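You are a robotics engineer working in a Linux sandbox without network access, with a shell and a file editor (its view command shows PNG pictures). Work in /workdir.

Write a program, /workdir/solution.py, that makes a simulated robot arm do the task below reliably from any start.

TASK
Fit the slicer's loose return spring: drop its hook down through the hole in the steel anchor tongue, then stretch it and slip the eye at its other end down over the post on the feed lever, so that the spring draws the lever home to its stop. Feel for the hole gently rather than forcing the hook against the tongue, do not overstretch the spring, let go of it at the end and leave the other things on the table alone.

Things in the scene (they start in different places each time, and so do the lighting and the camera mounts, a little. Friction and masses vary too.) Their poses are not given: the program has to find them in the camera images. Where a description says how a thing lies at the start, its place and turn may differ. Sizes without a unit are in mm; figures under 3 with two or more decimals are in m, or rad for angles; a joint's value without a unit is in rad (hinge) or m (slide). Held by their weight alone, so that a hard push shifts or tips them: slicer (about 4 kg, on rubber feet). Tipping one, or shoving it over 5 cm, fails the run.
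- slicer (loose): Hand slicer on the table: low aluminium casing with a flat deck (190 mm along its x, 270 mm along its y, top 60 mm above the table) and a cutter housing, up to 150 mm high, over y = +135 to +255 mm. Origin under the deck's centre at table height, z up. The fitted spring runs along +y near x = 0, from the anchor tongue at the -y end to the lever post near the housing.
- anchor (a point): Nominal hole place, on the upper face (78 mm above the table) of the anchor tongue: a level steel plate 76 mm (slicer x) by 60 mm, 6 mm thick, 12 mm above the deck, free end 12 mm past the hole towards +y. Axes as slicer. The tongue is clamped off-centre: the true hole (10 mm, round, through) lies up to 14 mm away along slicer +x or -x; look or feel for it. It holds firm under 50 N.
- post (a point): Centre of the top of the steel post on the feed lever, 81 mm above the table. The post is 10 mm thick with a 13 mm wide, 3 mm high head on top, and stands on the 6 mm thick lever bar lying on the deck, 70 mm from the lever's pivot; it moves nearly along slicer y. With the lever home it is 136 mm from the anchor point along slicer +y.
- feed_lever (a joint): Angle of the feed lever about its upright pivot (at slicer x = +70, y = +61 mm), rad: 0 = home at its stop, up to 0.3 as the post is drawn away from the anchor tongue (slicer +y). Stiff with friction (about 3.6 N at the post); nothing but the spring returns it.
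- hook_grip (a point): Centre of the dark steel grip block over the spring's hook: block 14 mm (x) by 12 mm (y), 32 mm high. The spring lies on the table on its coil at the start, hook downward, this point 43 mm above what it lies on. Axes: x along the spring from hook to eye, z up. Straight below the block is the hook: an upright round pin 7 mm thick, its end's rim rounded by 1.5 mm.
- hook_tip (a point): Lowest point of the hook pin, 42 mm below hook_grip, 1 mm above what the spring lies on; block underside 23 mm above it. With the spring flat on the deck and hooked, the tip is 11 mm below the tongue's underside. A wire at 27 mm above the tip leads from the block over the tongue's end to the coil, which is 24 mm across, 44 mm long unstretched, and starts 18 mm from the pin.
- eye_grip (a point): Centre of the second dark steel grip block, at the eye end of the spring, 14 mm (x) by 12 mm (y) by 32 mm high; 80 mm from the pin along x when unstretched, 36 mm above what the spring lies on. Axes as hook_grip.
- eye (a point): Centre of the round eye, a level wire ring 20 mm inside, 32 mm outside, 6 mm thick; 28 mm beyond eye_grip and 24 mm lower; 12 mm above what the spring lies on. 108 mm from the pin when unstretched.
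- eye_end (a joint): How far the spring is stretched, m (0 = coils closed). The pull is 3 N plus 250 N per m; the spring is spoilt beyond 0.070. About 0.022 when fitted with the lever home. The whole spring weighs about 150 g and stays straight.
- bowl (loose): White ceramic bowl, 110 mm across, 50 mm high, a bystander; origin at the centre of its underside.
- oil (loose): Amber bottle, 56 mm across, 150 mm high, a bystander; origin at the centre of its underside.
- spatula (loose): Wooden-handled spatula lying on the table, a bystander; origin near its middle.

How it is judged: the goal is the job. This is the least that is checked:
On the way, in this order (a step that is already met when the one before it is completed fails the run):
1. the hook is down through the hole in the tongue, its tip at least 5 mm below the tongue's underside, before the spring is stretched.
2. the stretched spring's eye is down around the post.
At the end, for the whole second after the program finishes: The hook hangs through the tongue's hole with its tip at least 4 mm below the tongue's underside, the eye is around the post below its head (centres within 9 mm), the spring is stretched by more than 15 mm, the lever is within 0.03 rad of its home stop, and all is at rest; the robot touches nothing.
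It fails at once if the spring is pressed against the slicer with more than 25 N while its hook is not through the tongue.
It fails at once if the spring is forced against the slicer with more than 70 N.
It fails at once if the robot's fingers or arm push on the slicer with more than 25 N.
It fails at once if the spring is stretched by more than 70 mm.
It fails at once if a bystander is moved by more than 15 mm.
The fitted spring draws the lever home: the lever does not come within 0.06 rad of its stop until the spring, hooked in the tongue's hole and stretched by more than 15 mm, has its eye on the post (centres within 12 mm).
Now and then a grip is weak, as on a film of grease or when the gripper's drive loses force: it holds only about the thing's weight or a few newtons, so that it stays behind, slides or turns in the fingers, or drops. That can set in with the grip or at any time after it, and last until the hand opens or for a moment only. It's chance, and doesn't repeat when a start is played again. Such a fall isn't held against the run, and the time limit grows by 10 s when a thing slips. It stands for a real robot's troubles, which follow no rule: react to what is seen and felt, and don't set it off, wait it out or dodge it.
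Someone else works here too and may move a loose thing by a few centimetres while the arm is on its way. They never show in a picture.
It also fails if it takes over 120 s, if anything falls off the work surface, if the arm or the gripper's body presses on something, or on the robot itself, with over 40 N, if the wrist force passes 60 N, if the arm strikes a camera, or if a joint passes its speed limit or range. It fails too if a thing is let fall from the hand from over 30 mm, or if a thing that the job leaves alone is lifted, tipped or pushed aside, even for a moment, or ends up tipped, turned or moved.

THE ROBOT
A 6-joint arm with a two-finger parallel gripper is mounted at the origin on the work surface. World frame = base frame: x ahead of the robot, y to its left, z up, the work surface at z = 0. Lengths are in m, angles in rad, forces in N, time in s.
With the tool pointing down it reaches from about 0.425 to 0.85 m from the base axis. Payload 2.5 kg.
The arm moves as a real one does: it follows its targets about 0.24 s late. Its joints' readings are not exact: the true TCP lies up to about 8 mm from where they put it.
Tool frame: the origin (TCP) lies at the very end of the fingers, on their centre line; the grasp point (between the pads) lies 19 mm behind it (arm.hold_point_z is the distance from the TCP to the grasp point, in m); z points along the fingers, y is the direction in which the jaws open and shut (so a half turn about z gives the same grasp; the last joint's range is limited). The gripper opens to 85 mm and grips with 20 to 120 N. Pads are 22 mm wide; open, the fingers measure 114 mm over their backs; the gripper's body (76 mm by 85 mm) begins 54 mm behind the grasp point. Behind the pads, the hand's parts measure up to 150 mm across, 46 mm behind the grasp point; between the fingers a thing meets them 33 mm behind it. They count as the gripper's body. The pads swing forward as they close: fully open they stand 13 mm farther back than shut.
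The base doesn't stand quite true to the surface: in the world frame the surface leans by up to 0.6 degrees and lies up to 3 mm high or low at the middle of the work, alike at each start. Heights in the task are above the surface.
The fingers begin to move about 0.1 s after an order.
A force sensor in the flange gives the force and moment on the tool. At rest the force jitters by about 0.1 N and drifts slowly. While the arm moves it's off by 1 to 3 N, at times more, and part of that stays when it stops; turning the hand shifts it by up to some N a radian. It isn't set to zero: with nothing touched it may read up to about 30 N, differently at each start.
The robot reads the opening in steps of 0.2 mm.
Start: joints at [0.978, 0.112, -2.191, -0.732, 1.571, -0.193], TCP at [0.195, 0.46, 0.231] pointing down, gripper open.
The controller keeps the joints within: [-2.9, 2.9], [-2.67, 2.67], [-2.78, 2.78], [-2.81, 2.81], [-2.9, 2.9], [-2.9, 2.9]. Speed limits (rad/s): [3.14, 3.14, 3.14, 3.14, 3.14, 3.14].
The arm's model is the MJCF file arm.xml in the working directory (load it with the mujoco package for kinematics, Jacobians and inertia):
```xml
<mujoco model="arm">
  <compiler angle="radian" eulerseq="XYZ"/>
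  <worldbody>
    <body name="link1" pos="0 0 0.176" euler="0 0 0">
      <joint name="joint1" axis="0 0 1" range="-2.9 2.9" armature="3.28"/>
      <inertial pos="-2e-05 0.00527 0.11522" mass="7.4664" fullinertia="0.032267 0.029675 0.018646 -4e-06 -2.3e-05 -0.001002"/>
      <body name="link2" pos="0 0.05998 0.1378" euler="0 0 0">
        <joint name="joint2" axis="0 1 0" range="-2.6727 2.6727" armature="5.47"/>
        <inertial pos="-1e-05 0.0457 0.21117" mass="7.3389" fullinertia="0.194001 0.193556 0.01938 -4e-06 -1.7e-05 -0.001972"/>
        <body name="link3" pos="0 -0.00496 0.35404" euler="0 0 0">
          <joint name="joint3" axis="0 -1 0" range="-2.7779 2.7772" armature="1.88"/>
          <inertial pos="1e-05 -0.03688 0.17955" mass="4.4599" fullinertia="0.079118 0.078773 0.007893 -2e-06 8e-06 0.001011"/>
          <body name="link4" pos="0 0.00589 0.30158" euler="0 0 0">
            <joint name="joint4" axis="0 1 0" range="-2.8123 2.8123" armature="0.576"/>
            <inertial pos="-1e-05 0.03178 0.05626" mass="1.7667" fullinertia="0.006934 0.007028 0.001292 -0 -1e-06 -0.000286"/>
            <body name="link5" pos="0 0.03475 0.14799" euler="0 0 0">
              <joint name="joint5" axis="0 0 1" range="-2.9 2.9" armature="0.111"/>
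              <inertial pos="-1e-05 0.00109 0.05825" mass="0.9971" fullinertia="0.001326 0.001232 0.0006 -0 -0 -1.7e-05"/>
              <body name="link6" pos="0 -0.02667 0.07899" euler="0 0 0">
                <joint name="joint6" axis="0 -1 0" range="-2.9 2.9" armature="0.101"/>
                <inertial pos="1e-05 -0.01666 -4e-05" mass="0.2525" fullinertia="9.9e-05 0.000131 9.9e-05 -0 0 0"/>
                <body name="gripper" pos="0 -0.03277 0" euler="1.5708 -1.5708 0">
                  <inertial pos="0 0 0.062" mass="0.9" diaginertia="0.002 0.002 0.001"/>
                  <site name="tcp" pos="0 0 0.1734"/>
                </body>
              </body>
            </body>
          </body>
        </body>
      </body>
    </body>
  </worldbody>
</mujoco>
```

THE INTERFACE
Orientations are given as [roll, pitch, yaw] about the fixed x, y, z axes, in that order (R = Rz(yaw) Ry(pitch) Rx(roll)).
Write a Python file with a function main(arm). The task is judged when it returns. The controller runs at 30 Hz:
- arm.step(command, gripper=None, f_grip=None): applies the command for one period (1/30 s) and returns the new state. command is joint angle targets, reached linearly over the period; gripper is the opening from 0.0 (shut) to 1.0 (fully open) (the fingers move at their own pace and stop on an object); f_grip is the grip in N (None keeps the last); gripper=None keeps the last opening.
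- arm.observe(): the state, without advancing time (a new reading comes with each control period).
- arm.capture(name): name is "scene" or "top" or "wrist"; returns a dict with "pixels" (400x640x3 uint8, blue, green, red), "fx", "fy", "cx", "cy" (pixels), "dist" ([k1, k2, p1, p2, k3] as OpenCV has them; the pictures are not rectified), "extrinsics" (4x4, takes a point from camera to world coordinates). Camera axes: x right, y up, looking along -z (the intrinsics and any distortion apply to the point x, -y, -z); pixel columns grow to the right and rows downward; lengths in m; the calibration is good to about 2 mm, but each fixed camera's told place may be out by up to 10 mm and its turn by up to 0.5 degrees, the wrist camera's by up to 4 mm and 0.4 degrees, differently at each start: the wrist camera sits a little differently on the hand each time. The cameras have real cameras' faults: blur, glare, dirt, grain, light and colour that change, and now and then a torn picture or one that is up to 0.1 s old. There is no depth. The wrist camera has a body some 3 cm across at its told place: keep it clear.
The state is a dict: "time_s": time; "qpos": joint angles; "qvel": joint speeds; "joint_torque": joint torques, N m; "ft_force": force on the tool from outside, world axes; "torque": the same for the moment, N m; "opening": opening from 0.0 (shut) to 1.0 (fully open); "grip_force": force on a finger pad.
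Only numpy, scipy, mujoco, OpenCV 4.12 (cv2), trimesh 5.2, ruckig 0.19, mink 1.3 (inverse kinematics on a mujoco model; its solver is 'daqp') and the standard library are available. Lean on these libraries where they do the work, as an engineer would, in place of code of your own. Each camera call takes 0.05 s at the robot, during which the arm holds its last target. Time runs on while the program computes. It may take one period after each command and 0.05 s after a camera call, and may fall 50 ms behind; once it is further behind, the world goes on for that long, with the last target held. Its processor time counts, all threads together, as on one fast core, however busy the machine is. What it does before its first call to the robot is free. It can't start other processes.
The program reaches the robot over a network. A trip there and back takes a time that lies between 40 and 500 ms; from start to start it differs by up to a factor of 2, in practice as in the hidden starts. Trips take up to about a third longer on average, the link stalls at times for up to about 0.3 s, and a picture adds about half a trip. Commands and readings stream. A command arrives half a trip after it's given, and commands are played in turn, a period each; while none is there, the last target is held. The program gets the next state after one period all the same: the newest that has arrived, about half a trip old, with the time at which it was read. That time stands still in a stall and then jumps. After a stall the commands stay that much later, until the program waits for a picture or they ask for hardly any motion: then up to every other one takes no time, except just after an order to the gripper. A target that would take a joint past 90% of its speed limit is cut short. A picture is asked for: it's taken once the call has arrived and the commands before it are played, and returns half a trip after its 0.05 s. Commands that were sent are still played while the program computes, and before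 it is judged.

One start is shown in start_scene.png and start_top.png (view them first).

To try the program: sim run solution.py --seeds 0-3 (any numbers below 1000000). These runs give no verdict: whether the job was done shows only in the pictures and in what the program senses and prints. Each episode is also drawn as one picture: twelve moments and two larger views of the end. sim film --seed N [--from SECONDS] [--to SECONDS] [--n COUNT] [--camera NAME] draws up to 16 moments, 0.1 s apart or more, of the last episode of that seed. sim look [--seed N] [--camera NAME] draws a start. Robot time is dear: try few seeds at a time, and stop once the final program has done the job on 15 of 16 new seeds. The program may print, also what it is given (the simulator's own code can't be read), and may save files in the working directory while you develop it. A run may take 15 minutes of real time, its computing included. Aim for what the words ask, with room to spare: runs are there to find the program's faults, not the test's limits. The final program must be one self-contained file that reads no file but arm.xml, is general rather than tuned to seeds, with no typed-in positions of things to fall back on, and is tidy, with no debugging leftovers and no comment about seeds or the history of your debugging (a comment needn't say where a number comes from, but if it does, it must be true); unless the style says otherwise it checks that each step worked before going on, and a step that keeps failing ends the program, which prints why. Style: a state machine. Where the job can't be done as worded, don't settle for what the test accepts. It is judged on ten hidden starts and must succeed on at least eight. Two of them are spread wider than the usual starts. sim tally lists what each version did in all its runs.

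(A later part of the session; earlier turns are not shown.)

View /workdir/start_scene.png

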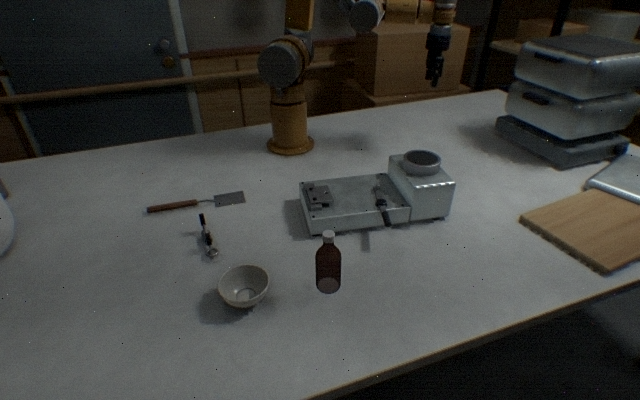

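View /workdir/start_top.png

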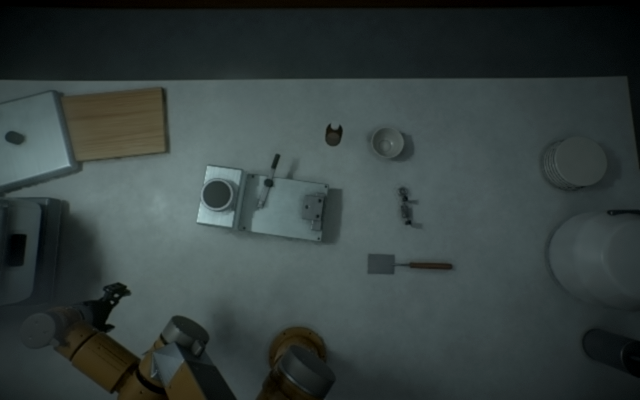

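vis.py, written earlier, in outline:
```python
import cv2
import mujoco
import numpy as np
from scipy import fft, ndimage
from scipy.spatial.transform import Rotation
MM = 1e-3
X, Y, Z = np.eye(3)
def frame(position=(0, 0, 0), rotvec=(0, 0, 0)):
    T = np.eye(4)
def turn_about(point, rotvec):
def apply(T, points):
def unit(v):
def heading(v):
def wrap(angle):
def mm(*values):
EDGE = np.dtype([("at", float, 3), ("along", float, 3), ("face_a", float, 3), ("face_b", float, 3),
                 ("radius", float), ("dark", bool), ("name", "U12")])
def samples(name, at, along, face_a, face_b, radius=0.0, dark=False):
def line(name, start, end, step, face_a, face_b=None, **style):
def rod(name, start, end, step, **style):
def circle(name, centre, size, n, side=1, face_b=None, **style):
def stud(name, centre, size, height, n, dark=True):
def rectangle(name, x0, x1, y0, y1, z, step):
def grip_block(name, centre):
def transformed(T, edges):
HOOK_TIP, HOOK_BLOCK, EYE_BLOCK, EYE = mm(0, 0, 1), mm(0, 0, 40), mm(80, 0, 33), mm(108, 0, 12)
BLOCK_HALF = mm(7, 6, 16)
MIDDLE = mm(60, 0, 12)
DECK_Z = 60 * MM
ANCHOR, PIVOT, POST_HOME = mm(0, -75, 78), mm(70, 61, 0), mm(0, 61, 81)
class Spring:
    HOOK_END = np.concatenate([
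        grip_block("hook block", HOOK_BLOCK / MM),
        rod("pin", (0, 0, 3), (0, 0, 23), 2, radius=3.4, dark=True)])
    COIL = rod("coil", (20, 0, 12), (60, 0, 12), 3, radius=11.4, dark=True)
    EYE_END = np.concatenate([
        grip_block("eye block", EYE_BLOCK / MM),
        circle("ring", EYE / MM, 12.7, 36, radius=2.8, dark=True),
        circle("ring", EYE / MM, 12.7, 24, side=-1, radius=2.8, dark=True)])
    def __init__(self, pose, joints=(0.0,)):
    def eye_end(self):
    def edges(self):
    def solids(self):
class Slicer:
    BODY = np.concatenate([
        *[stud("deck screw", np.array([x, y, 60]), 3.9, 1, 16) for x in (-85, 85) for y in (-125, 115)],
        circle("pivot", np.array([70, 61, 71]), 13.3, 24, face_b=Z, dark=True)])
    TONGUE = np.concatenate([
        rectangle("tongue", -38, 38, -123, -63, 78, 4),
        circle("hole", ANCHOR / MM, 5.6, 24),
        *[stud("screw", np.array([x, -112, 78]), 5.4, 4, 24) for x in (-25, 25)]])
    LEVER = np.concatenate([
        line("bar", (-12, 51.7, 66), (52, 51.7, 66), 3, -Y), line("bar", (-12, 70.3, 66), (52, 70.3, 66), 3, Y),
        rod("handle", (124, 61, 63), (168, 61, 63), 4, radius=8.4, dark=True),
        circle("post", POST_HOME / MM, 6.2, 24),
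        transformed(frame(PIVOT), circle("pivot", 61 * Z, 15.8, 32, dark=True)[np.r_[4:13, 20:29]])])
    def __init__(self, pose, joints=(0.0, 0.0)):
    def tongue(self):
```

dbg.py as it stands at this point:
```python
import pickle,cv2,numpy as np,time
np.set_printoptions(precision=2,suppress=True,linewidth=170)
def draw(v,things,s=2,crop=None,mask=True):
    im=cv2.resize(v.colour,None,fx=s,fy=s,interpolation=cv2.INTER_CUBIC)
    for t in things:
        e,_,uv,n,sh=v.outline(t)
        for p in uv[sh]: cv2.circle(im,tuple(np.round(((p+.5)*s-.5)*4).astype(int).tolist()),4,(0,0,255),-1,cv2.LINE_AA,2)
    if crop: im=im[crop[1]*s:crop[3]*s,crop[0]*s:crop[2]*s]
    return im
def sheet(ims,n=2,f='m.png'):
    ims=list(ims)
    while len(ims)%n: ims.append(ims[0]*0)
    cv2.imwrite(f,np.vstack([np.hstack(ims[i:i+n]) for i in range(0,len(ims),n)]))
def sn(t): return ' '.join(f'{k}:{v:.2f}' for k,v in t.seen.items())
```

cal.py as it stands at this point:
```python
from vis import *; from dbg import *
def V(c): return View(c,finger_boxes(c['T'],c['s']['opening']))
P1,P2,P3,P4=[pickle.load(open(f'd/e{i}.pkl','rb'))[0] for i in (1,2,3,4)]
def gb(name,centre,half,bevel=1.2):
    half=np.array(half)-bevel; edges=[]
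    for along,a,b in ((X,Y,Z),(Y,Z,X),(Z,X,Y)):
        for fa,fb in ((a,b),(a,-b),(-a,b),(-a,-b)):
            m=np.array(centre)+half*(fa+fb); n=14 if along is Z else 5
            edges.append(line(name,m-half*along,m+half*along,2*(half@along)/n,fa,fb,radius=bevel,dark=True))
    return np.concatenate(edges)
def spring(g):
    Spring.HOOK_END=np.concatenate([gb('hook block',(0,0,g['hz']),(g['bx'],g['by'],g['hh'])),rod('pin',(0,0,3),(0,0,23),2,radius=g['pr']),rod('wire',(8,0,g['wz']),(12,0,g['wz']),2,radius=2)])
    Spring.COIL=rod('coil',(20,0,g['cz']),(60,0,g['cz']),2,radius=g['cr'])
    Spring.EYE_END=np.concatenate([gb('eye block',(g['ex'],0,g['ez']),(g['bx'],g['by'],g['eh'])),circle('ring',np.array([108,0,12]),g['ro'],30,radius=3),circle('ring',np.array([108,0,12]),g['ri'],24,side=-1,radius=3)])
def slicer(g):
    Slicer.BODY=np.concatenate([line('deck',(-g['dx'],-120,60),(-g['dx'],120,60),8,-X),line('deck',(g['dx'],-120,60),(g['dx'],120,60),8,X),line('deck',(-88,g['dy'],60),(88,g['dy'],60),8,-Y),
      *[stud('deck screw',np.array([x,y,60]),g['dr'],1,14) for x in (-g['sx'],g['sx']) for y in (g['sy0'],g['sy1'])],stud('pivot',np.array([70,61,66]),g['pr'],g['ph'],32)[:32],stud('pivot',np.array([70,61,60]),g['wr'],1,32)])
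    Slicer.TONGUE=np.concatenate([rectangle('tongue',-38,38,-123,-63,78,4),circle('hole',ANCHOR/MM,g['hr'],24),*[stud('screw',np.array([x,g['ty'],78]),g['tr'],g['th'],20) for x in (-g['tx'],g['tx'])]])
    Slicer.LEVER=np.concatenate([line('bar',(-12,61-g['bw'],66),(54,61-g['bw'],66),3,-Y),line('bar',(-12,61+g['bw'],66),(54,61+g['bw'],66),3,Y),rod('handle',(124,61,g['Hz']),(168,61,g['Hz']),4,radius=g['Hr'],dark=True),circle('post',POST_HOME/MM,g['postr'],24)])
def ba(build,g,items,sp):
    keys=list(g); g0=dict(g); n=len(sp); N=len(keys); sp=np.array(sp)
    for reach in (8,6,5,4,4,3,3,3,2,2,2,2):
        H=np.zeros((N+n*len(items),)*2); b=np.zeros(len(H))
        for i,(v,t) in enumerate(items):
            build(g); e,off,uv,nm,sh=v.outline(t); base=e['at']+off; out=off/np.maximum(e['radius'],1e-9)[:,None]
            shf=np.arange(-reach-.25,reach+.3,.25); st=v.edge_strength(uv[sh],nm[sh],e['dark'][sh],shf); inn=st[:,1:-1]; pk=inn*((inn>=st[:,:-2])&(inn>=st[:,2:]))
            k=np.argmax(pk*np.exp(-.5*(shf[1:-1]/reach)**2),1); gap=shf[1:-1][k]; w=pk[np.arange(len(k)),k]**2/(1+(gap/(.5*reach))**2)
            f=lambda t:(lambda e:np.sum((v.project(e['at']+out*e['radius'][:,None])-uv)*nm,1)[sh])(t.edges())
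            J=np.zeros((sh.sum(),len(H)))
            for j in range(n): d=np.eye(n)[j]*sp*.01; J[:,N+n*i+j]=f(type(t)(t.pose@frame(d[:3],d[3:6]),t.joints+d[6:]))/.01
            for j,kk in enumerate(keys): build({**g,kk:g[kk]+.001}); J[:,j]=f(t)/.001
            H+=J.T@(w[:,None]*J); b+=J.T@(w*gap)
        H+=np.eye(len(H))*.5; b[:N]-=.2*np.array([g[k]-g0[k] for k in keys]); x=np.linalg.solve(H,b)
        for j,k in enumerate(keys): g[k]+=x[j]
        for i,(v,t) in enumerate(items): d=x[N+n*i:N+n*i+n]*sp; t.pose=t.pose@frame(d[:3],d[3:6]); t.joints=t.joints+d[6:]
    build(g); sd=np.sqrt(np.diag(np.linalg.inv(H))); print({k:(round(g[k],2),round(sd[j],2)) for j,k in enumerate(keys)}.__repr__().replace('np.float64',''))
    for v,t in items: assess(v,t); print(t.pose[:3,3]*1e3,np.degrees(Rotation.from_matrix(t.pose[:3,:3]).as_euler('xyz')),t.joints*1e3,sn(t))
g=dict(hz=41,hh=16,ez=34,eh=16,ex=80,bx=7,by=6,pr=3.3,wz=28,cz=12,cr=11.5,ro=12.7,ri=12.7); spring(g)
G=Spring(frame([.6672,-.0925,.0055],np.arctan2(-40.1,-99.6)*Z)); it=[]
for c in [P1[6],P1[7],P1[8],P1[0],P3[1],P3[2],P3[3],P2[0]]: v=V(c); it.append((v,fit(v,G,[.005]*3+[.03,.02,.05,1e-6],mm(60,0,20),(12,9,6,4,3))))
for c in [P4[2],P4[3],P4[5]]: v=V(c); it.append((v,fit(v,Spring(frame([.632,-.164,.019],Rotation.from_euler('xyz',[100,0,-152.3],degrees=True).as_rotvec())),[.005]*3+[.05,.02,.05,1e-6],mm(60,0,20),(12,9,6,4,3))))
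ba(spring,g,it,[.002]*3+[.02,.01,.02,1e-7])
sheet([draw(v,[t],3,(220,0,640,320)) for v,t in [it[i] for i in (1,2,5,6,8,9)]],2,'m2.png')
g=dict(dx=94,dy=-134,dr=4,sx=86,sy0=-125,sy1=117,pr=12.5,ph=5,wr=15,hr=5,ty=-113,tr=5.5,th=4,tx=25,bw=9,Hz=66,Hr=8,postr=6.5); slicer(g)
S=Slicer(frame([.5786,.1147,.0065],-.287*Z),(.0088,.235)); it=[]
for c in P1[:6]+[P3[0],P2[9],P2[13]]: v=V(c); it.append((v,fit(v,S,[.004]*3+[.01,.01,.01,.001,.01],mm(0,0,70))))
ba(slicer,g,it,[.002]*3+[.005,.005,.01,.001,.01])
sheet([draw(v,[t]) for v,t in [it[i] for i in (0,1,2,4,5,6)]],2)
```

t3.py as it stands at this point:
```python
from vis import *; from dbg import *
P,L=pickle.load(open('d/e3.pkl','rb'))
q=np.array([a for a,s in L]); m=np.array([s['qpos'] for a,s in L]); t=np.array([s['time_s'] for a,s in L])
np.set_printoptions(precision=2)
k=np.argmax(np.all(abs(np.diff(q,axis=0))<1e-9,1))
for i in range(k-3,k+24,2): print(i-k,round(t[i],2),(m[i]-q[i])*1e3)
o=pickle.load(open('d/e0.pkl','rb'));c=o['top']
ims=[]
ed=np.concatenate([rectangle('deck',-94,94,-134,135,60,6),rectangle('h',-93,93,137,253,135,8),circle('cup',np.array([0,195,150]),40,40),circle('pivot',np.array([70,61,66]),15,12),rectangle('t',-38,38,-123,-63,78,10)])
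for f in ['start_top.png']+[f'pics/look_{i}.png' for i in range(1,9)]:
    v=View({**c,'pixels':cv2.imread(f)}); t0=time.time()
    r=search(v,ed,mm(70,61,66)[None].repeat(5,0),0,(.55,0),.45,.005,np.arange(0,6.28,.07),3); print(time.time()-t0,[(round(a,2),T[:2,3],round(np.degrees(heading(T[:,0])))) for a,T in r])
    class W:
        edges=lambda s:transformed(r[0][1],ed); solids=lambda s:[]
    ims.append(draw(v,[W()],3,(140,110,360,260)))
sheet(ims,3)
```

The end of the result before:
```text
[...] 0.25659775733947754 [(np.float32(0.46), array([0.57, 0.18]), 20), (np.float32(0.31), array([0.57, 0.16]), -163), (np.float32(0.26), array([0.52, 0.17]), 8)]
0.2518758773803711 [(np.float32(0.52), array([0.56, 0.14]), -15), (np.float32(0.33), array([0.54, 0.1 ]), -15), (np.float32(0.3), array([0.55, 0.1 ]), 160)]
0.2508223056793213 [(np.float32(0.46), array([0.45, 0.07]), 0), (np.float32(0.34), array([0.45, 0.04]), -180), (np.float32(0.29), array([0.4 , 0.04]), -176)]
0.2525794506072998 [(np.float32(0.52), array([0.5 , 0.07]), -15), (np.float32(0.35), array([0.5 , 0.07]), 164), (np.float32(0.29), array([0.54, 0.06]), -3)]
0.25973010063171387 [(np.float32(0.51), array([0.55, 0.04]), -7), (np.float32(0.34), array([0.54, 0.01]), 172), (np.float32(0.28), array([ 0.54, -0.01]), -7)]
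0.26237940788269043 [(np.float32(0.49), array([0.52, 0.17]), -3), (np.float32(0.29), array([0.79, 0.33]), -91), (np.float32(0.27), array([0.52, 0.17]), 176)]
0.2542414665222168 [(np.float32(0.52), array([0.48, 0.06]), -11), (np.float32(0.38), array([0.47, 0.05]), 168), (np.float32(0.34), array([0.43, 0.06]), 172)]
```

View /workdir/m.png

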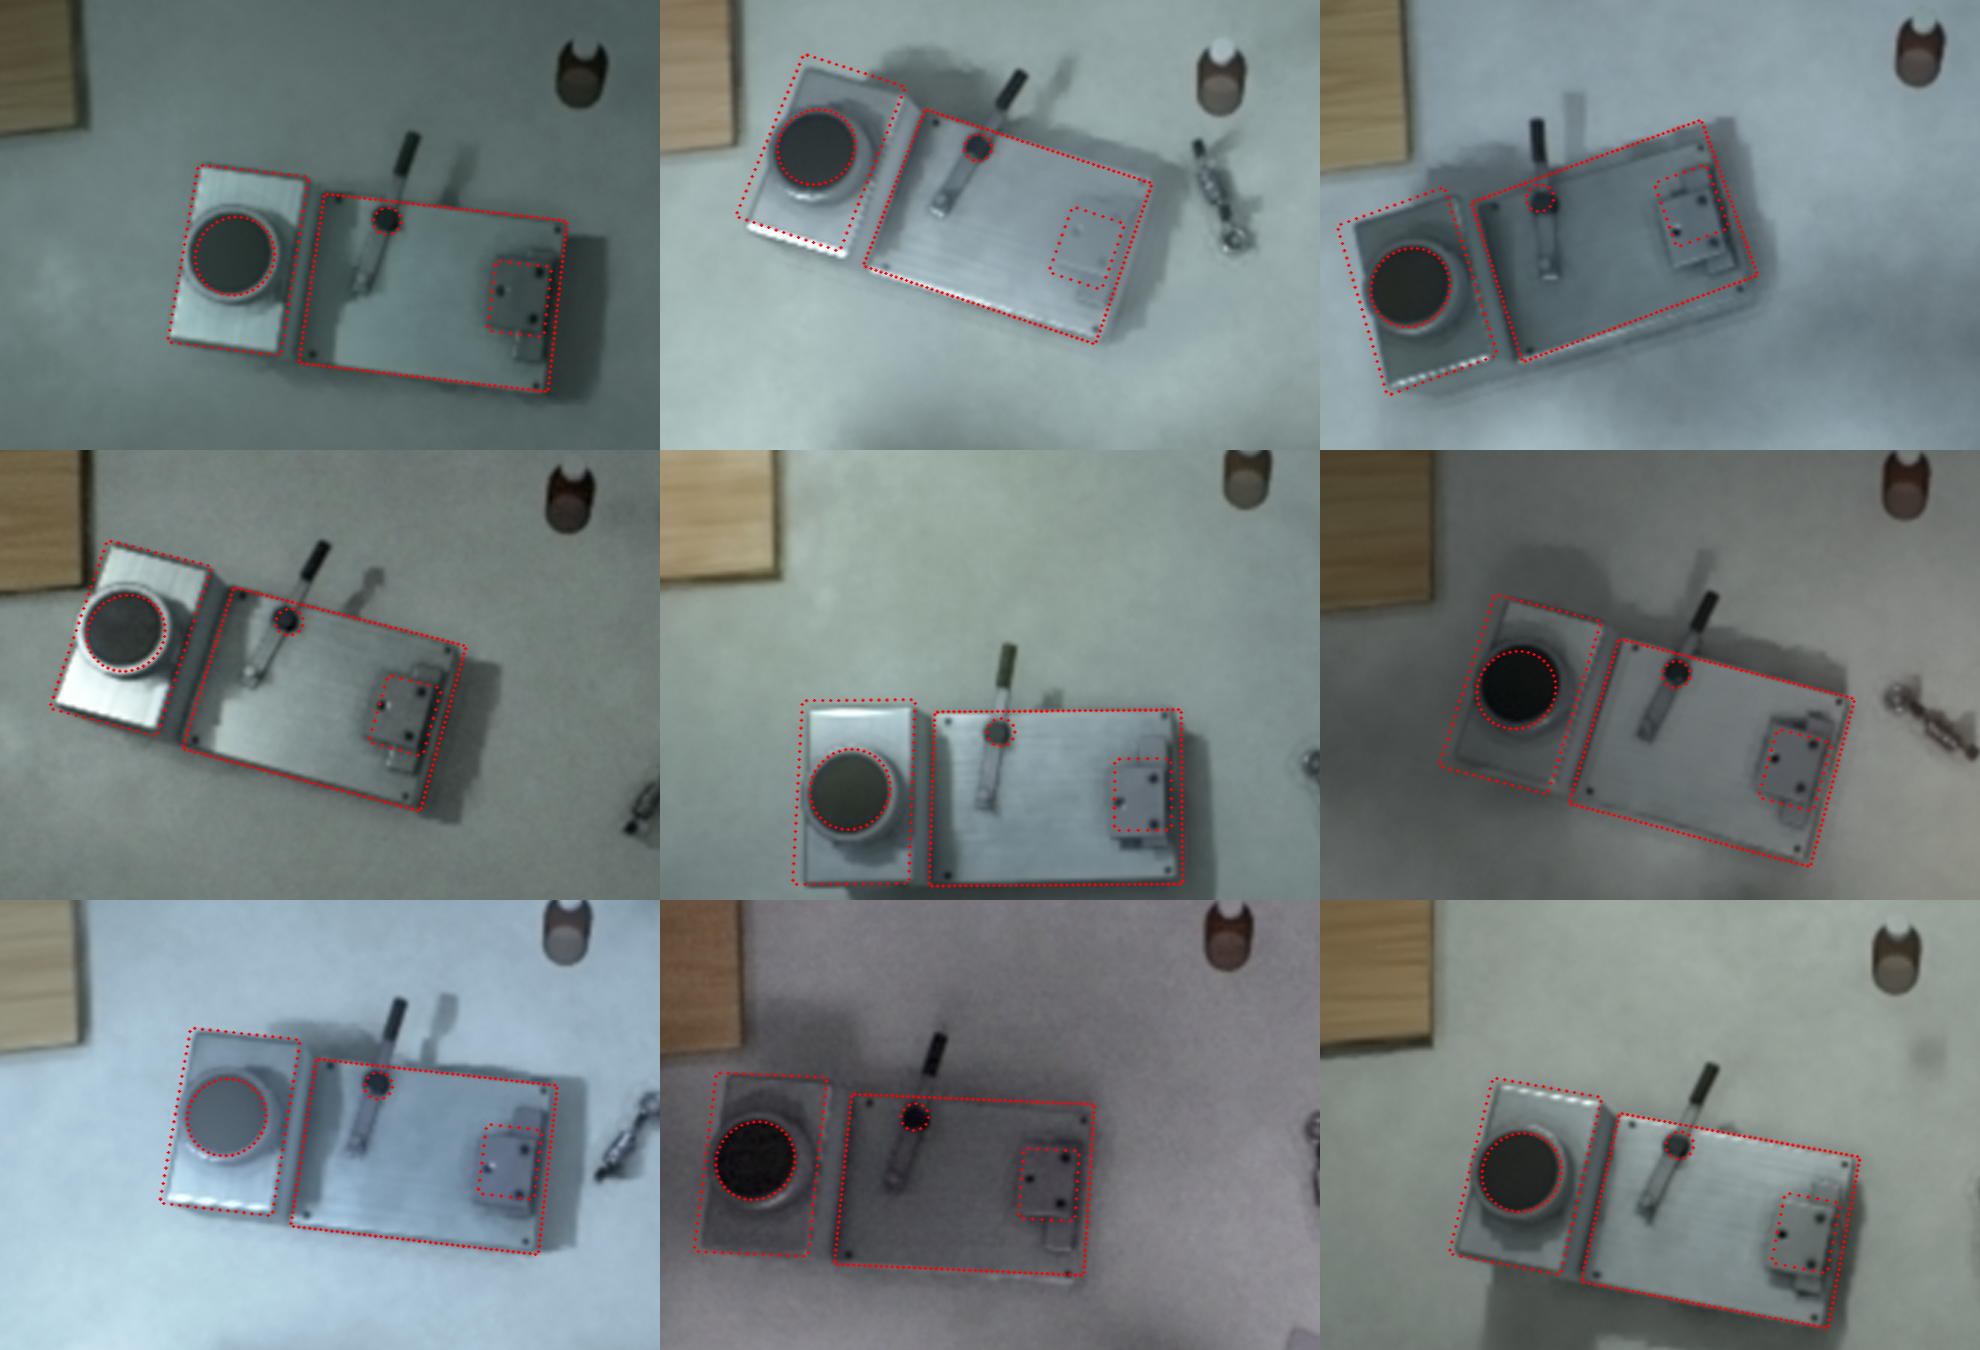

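```bash
cd /workdir; cat >> vis.py <<'E'


# ---------------------------------------------------------------- finding things

SLICER_OUTLINE = np.concatenate([
    rectangle("deck", -93, 93, -134, 135, 60, 6), rectangle("housing", -90, 90, 137, 252, 133, 8),
    circle("cup", np.array([0, 195, 150]), 40, 40), circle("pivot", np.array([70, 61, 66]), 15, 12),
    rectangle("tongue", -38, 38, -123, -63, 78, 10)])
SPRING_OUTLINE = np.concatenate([
    Spring.HOOK_END, Spring.COIL, Spring.EYE_END,
    *[line("turn", (x, -6, 22), (x, 6, 22), 6, X) for x in range(22, 60, 4)]])
SPRING_DARK = np.array([block + z * MM * Z for block in (HOOK_BLOCK, EYE_BLOCK) for z in np.arange(-12, 14, 0.75)])
# The ways the spring can rest, as poses that put its middle over the origin: upright, or on either side.
UPRIGHT = [frame(-MIDDLE * X)]
ON_SIDE = [frame(13 * MM * Z, roll * X) @ frame(-MIDDLE) for roll in (1.62, -1.62)]
ALL_YAWS = np.radians(np.arange(0, 360, 5))
WRIST_SPREAD = [5 * MM] * 3 + [0.01, 0.01, 0.03]


def slicer_boxes(pose):
    return [(pose @ frame(mm(0, 0, 41)), mm(95, 135, 41)), (pose @ frame(mm(0, 195, 75)), mm(95, 60, 75)),
            (pose @ frame(mm(135, 50, 63)), mm(42, 28, 10))]


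def spring_guesses(view):
    """Middles of the places in the top picture that look most like the spring, best first."""
    hsv = cv2.cvtColor(cv2.GaussianBlur(view.colour, (0, 0), 1), cv2.COLOR_BGR2LAB).astype(float)
    dark = np.vstack([SPRING_DARK[::3], np.linspace(mm(10, 0, 20), mm(120, 0, 12), 24)])
    outline = np.concatenate([Spring.COIL, Spring.EYE_END[Spring.EYE_END["name"] == "ring"][:36],
                              rectangle("block", -7, 7, -6, 6, 50, 3), rectangle("block", 73, 87, -6, 6, 44, 3)])
    return search(view, transformed(UPRIGHT[0], outline), apply(UPRIGHT[0], dark), 0, (0.55, 0), 0.55, 3.5 * MM,
                  ALL_YAWS[::2], 8)


def find_spring(view, centre, radius, floors, rests):
    """The spring as a wrist picture shows it, resting in one of the given ways on one of the floors."""
    guesses = []
    for floor in floors:
        for rest in rests:
            edges = transformed(rest, SPRING_OUTLINE)
            edges = edges[(np.abs(edges["along"][:, 2]) < 0.5) & (edges["face_a"][:, 2] + edges["face_b"][:, 2] > -0.5)]
            guesses += [(score, pose @ rest) for score, pose in
                        search(view, edges, apply(rest, SPRING_DARK), floor, centre, radius, 1.6 * MM, ALL_YAWS, 2)]
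    guesses.sort(key=lambda guess: -guess[0])
    spread = [5 * MM] * 3 + ([0.03, 0.02] if len(rests) == 1 else [0.2, 0.1]) + [0.06, 1e-6]
    return max((fit(view, Spring(pose), spread, MIDDLE, (12, 9, 6, 4, 3, 2, 2)) for _, pose in guesses[:4]),
               key=lambda spring: spring.seen["all"])


def scan_joint(view, slicer, joint, values, names):
    trials = [Slicer(slicer.pose, np.where(np.arange(2) == joint, value, slicer.joints)) for value in values]
    return max(trials, key=lambda trial: view.score(trial, names))


def find_slicer(view, rough):
    """The slicer as a wrist picture shows it, within some centimetres of a rough pose."""
    marks = np.concatenate([Slicer.BODY[Slicer.BODY["face_b"][:, 2] > 0.5], rectangle("deck", -93, 93, -134, 135, 60, 8),
                            line("tongue", (-24, -63, 78), (24, -63, 78), 4, Y)])
    dark = np.array([mm(70 + dx, 61 + dy, 70) for dx in range(-8, 9, 4) for dy in range(-8, 9, 4)])
    yaws = heading(rough[:, 0]) + np.radians(np.arange(-24, 24.1, 1.5))
    trials = []
    for _, pose in search(view, marks, dark, rough[2, 3], rough[:2, 3], 0.07, 2 * MM, yaws, 3):
        slicer = Slicer(pose, (0, 0.2))
        for reaches in ((9, 7, 5, 4), (5, 4, 3, 2, 2)):
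            slicer = scan_joint(view, slicer, 0, np.arange(-16, 16.1, 1) * MM, ["tongue", "screw", "hole"])
            slicer = scan_joint(view, slicer, 1, np.arange(-0.02, 0.33, 0.01), ["bar", "handle", "post"])
            slicer = fit(view, slicer, WRIST_SPREAD + [3 * MM, 0.04], DECK_Z * Z, reaches)
        trials.append(slicer)
        if slicer.seen["all"] > 0.75:
            break
    return max(trials, key=lambda slicer: slicer.seen["all"])
E
cat > t4.py <<'E'
from vis import *; from dbg import *
def V(c): return View(c,finger_boxes(c['T'],c['s']['opening']))
P1,P2,P3,P4=[pickle.load(open(f'd/e{i}.pkl','rb'))[0] for i in (1,2,3,4)]
o=pickle.load(open('d/e0.pkl','rb'));c=o['top']
for f in ['start_top.png']+[f'pics/look_{i}.png' for i in range(1,9)]:
    v=View({**c,'pixels':cv2.imread(f)}); 
    r=search(v,SLICER_OUTLINE,mm(70,61,66)[None].repeat(5,0),0,(.55,0),.45,.005,ALL_YAWS);v.blockers=slicer_boxes(r[0][1]);t0=time.time()
    print([(round(float(a),2),v.project(T[:3,3]).astype(int).tolist(),round(np.degrees(heading(T[:,0])))) for a,T in spring_guesses(v)[:5]],round(time.time()-t0,2))
for c in [P1[0],P1[1],P1[4],P3[0],P3[8],P3[15]]:
    t0=time.time();s=find_slicer(V(c),frame([.56,.13,0],-.2*Z));print(round(time.time()-t0,2),s.hole()*1e3,s.post()*1e3,s.joints*1e3,sn(s))
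for c in [P1[6],P1[7],P1[8],P3[1],P3[2],P3[3],P4[2],P4[6],P1[2],P1[4]]:
  for rests in (UPRIGHT,UPRIGHT+ON_SIDE):
    t0=time.time();s=find_spring(V(c),(.6,-.13),.08,[0],rests);print(round(time.time()-t0,2),s.pose[:3,3]*1e3,np.degrees(Rotation.from_matrix(s.pose[:3,:3]).as_euler('xyz')),sn(s))
print('held')
G=np.eye(4);G[:3,:3]=np.c_[-Y,-X,-Z];G[:3,3]=mm(80,0,31)
ims=[]
for c in P3[3:13]:
    v=V(c);s=fit(v,Spring(c['T']@np.linalg.inv(G)),[.004]*3+[.03,.015,.02,1e-6],EYE_BLOCK,(14,10,7,5,3,2,2));H=np.linalg.inv(c['T'])@s.pose
    print(apply(H,HOOK_TIP)*1e3,apply(H,EYE)*1e3,np.degrees(Rotation.from_matrix((G@H)[:3,:3]).as_rotvec()),sn(s));ims.append(draw(v,[s],2,(180,150,640,400)))
sheet(ims[:6],2)
E
python t4.py
```

View /workdir/m.png

```text
[(0.54, [432, 265], -90), (0.54, [425, 264], 90), (0.48, [402, 206], 0), (0.46, [402, 208], -170), (0.44, [188, 336], -140)] 0.38
[(0.48, [325, 178], -160), (0.43, [167, 110], 10), (0.42, [427, 273], -90), (0.4, [421, 269], 90), (0.38, [167, 125], 180)] 0.27
[(0.49, [423, 276], -100), (0.44, [381, 184], -60), (0.44, [418, 275], 70), (0.39, [413, 273], -100), (0.39, [126, 302], -40)] 0.27
[(0.53, [170, 109], 10), (0.5, [131, 362], -40), (0.49, [416, 275], -100), (0.49, [359, 221], -40), (0.48, [409, 275], 90)] 0.26
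[(0.56, [363, 227], 20), (0.54, [127, 294], -30), (0.54, [426, 267], -100), (0.51, [156, 365], -130), (0.49, [419, 268], 80)] 0.27
[(0.5, [341, 200], 50), (0.49, [430, 278], -90), (0.46, [344, 202], -120), (0.46, [423, 278], 100), (0.46, [143, 363], 40)] 0.28
[(0.5, [427, 277], 90), (0.5, [350, 188], -40), (0.49, [433, 277], -100), (0.4, [423, 277], -90), (0.4, [417, 276], 90)] 0.26
[(0.56, [410, 280], -110), (0.53, [404, 279], 70), (0.47, [360, 199], 0), (0.45, [359, 203], -170), (0.44, [400, 278], -110)] 0.28
[(0.55, [427, 280], -110), (0.53, [364, 219], 0), (0.51, [161, 160], -80), (0.5, [422, 276], 70), (0.48, [412, 273], 70)] 0.25
0.28 [563.82  39.36  86.38] [599.71 187.11  88.74] [  8.63 228.77] bar:0.70 deck screw:1.00 handle:1.00 hole:1.00 pivot:0.78 post:1.00 screw:1.00 tongue:0.96 all:0.92
0.27 [565.83  39.02  78.06] [600.83 187.8   86.67] [  9.78 243.29] bar:0.52 deck screw:1.00 handle:1.00 hole:0.10 pivot:0.77 post:0.88 screw:0.00 tongue:0.92 all:0.77
0.28 [566.03  42.92  85.19] [600.03 186.18  87.58] [  8.2  158.45] bar:0.43 deck screw:1.00 handle:0.87 hole:1.00 pivot:0.67 post:0.33 screw:0.94 tongue:0.81 all:0.78
0.28 [563.24  41.97  85.91] [599.1  190.21  89.01] [  8.86 235.84] bar:0.83 deck screw:1.00 handle:0.00 hole:1.00 pivot:0.90 post:0.50 screw:1.00 tongue:0.94 all:0.92
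0.69 [546.43  53.03  79.63] [599.27 190.75  85.61] [ -1.34 166.22] bar:0.79 deck screw:0.00 handle:0.00 hole:0.29 pivot:0.91 post:0.42 screw:0.29 tongue:0.13 all:0.51
0.3 [563.59  42.3   84.71] [593.45 175.65  88.68] [8.66 5.75] bar:0.86 deck screw:1.00 handle:0.00 hole:0.42 pivot:0.67 post:0.83 screw:0.96 tongue:0.84 all:0.79
0.21 [669.43 -90.97   7.84] [   1.12    0.58 -157.9 ] coil:0.46 eye block:0.91 hook block:0.98 pin:0.40 ring:0.58 all:0.75
0.53 [669.66 -91.1    8.13] [   1.31    0.87 -158.  ] coil:0.50 eye block:0.89 hook block:0.96 pin:0.50 ring:0.58 all:0.75
0.2 [669.92 -92.19   7.24] [   1.18    0.2  -157.96] coil:0.50 eye block:0.87 hook block:0.83 pin:0.00 ring:0.65 all:0.70
0.54 [670.05 -92.22   7.43] [   1.27    0.46 -158.  ] coil:0.50 eye block:0.88 hook block:0.81 pin:0.09 ring:0.65 all:0.70
0.2 [665.33 -93.45   6.72] [   0.52   -0.12 -158.11] coil:0.54 eye block:0.94 hook block:0.91 pin:0.00 ring:0.77 all:0.83
0.52 [665.34 -93.51   6.68] [   0.59   -0.14 -158.13] coil:0.54 eye block:0.94 hook block:0.91 pin:0.00 ring:0.77 all:0.83
0.23 [668.03 -95.85   7.21] [   0.99   -0.22 -158.16] coil:0.58 eye block:1.00 hook block:1.00 pin:0.92 ring:0.52 all:0.81
0.58 [668.9  -96.05   6.84] [   1.64    0.77 -156.27] coil:0.27 eye block:0.79 hook block:1.00 pin:0.82 ring:0.33 all:0.65
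0.21 [668.51 -96.59   1.21] [   0.01   -1.03 -158.56] coil:0.50 eye block:0.87 hook block:0.21 pin:0.53 ring:0.53 all:0.53
0.52 [668.34 -96.91   0.15] [  -0.23   -1.51 -158.7 ] coil:0.50 eye block:0.85 hook block:0.19 pin:0.53 ring:0.54 all:0.52
0.22 [668.59 -94.04   7.69] [   1.39    0.35 -157.97] coil:1.00 eye block:0.69 hook block:0.92 pin:0.59 ring:0.58 all:0.72
0.59 [668.72 -94.08   7.73] [   1.62    0.5  -157.83] coil:1.00 eye block:0.69 hook block:0.92 pin:0.65 ring:0.48 all:0.71
0.22 [ 539.11 -159.71   -4.95] [ 1.02 -0.1  32.4 ] coil:0.00 eye block:0.33 hook block:0.81 pin:0.00 ring:0.00 all:0.34
0.54 [ 630.12 -161.19   17.85] [  90.51   -1.55 -152.19] coil:0.58 eye block:1.00 hook block:0.73 pin:0.70 ring:0.68 all:0.76
0.21 [ 604.18 -119.08   -1.65] [  -0.49    0.13 -139.16] coil:0.00 eye block:0.61 hook block:0.35 pin:0.12 ring:0.18 all:0.34
0.57 [ 629.42 -162.07   17.67] [  89.13   -0.9  -152.15] coil:0.65 eye block:1.00 hook block:0.92 pin:0.70 ring:0.65 all:0.82
0.22 [657.15 -75.24  -1.1 ] [   0.69    0.13 -145.56] coil:0.00 eye block:0.40 hook block:0.57 pin:0.00 ring:0.42 all:0.37
0.53 [ 512.1  -133.1    20.18] [90.32  3.23 13.61] coil:0.41 eye block:0.89 hook block:0.00 pin:0.00 ring:0.35 all:0.66
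0.21 [589.29  -0.77   0.07] [ -0.54   0.02 -92.34] coil:0.00 eye block:0.00 hook block:0.60 pin:0.00 ring:0.00 all:0.42
0.56 [583.04  -3.06  -1.51] [ -4.33  -1.75 -65.18] coil:0.12 eye block:0.00 hook block:0.56 pin:0.00 ring:0.00 all:0.51
held
[-2.14 80.84 28.25] [ -1.93 -27.22  17.82] [1.39 0.3  0.03] coil:1.00 eye block:0.67 hook block:0.92 pin:0.59 ring:0.59 all:0.72
[-1.9  80.53 28.7 ] [ -1.54 -27.43  17.3 ] [ 0.73 -0.21 -0.11] coil:0.93 eye block:0.38 hook block:0.92 pin:0.65 ring:0.68 all:0.78
[-1.09 80.52 27.92] [ -1.23 -27.47  16.83] [ 0.32 -0.04  0.11] coil:0.80 eye block:0.38 hook block:0.58 pin:0.47 ring:0.95 all:0.75
[-1.28 80.54 27.84] [ -1.38 -27.44  16.61] [ 0.39 -0.12  0.09] coil:0.33 eye block:0.38 hook block:0.67 pin:0.41 ring:1.00 all:0.71
[-2.04 81.22 27.1 ] [ -1.1  -26.81  16.54] [-0.27  0.23 -0.52] coil:0.33 eye block:0.25 hook block:0.91 pin:0.35 ring:0.97 all:0.74
[-2.18 80.7  28.99] [ -1.82 -27.25  17.56] [ 1.43 -0.23 -0.04] coil:0.73 eye block:0.50 hook block:0.88 pin:0.12 ring:1.00 all:0.78
[-1.07 80.5  28.8 ] [ -1.66 -27.48  17.6 ] [ 0.31 -0.1   0.34] coil:0.00 eye block:0.38 hook block:0.56 pin:0.35 ring:0.81 all:0.55
[-1.22 80.58 27.6 ] [ -1.41 -27.41  16.52] [ 0.4  -0.04  0.14] coil:0.07 eye block:0.38 hook block:0.42 pin:0.41 ring:1.00 all:0.60
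[-3.74 80.53 29.03] [ -2.   -27.47  18.13] [ 0.76  0.05 -0.85] coil:0.43 eye block:0.38 hook block:0.17 pin:0.35 ring:1.00 all:0.59
[-2.04 80.81 29.12] [ -2.1  -27.19  18.11] [ 0.   -0.    0.03] coil:0.07 eye block:0.38 hook block:0.28 pin:0.41 ring:0.73 all:0.47
```

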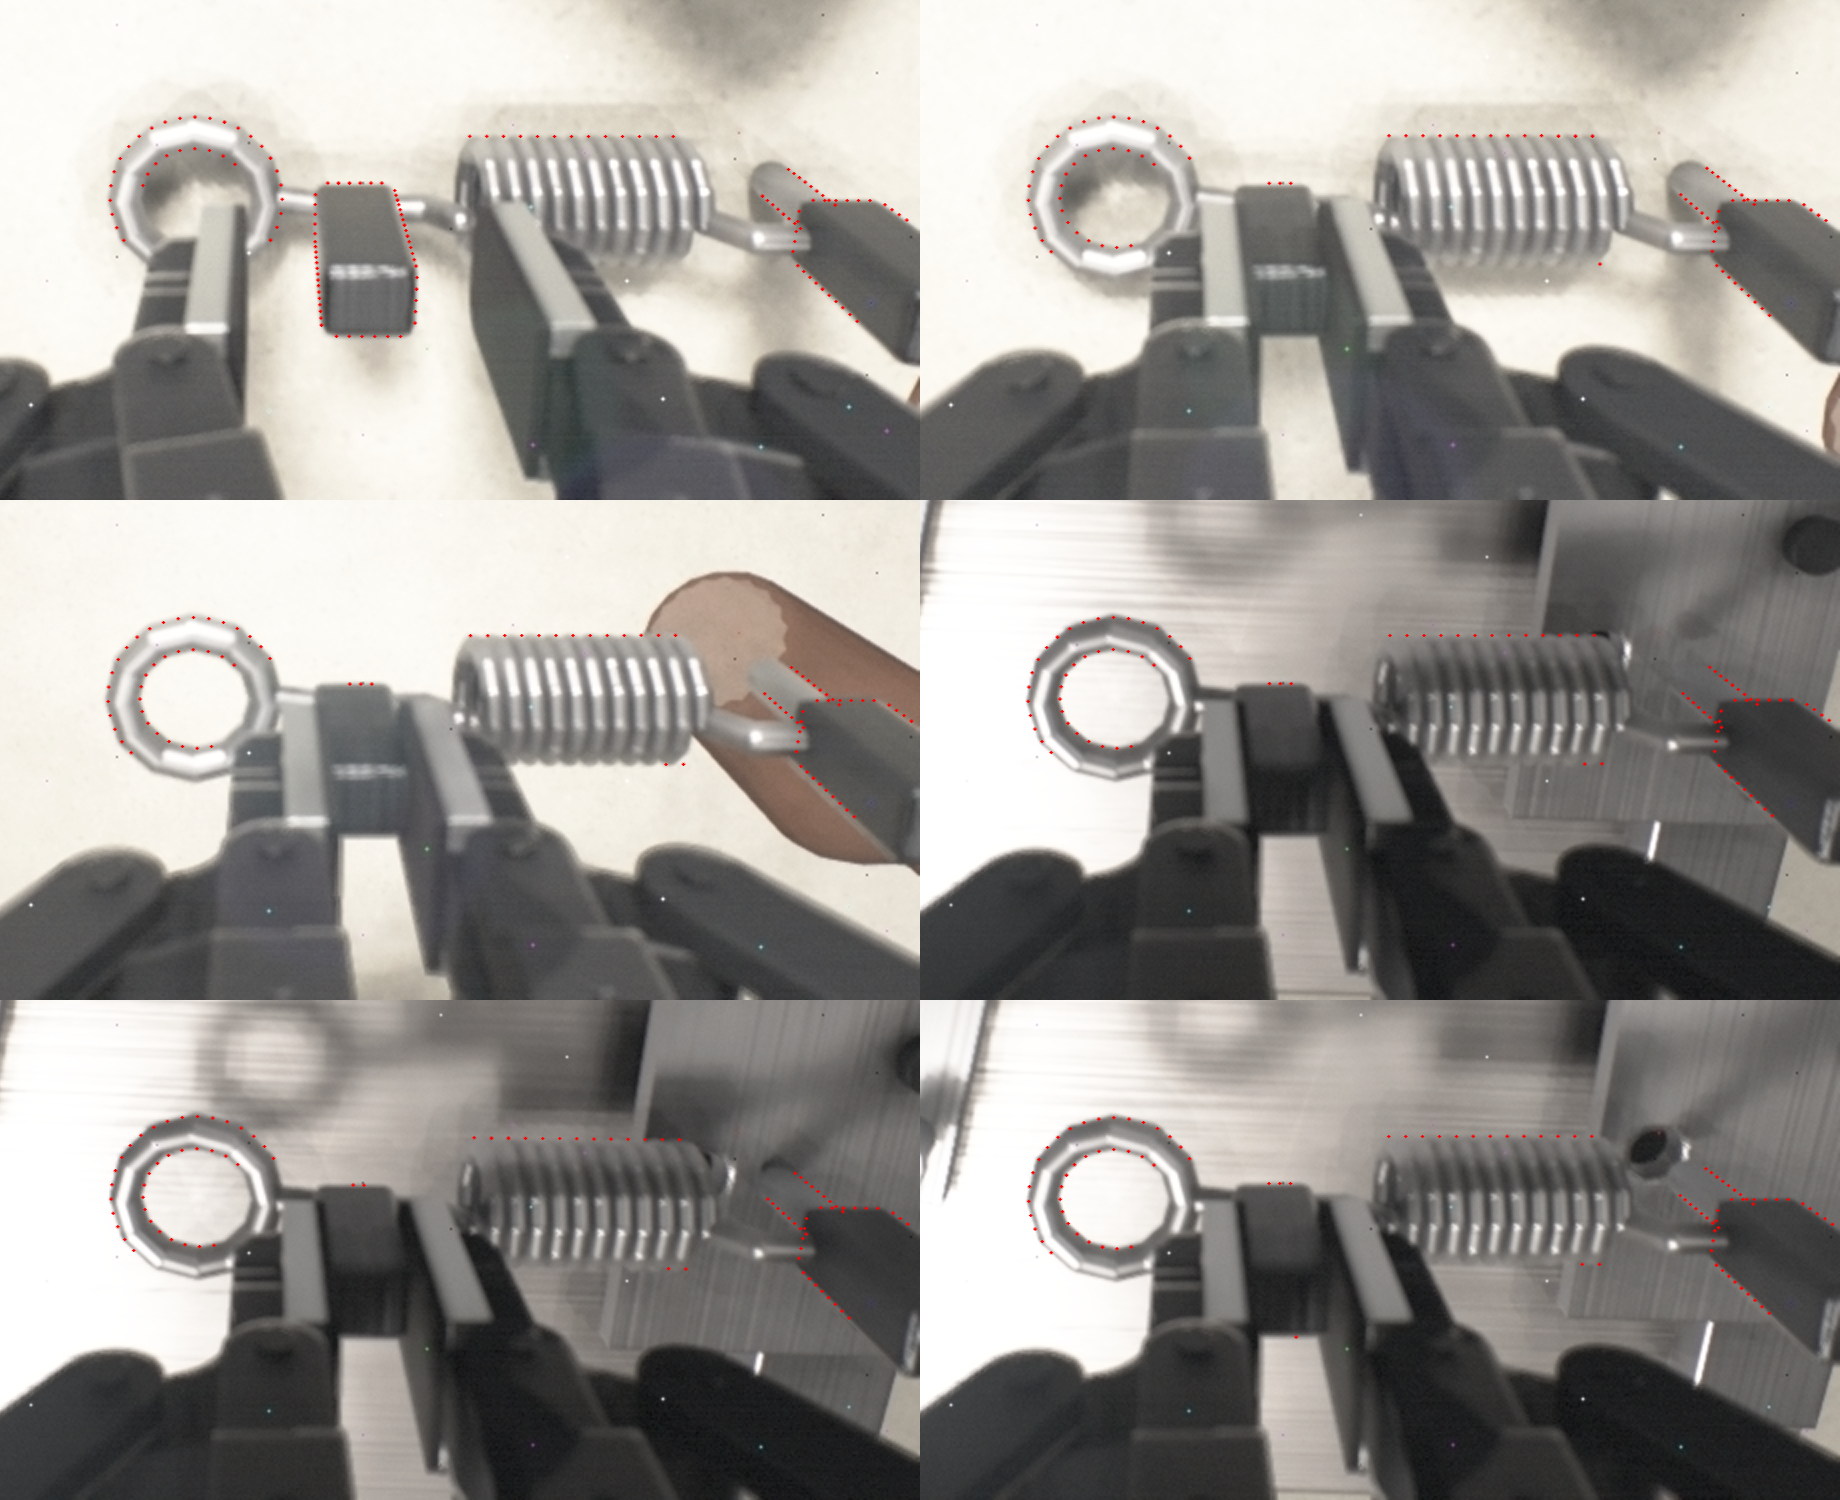

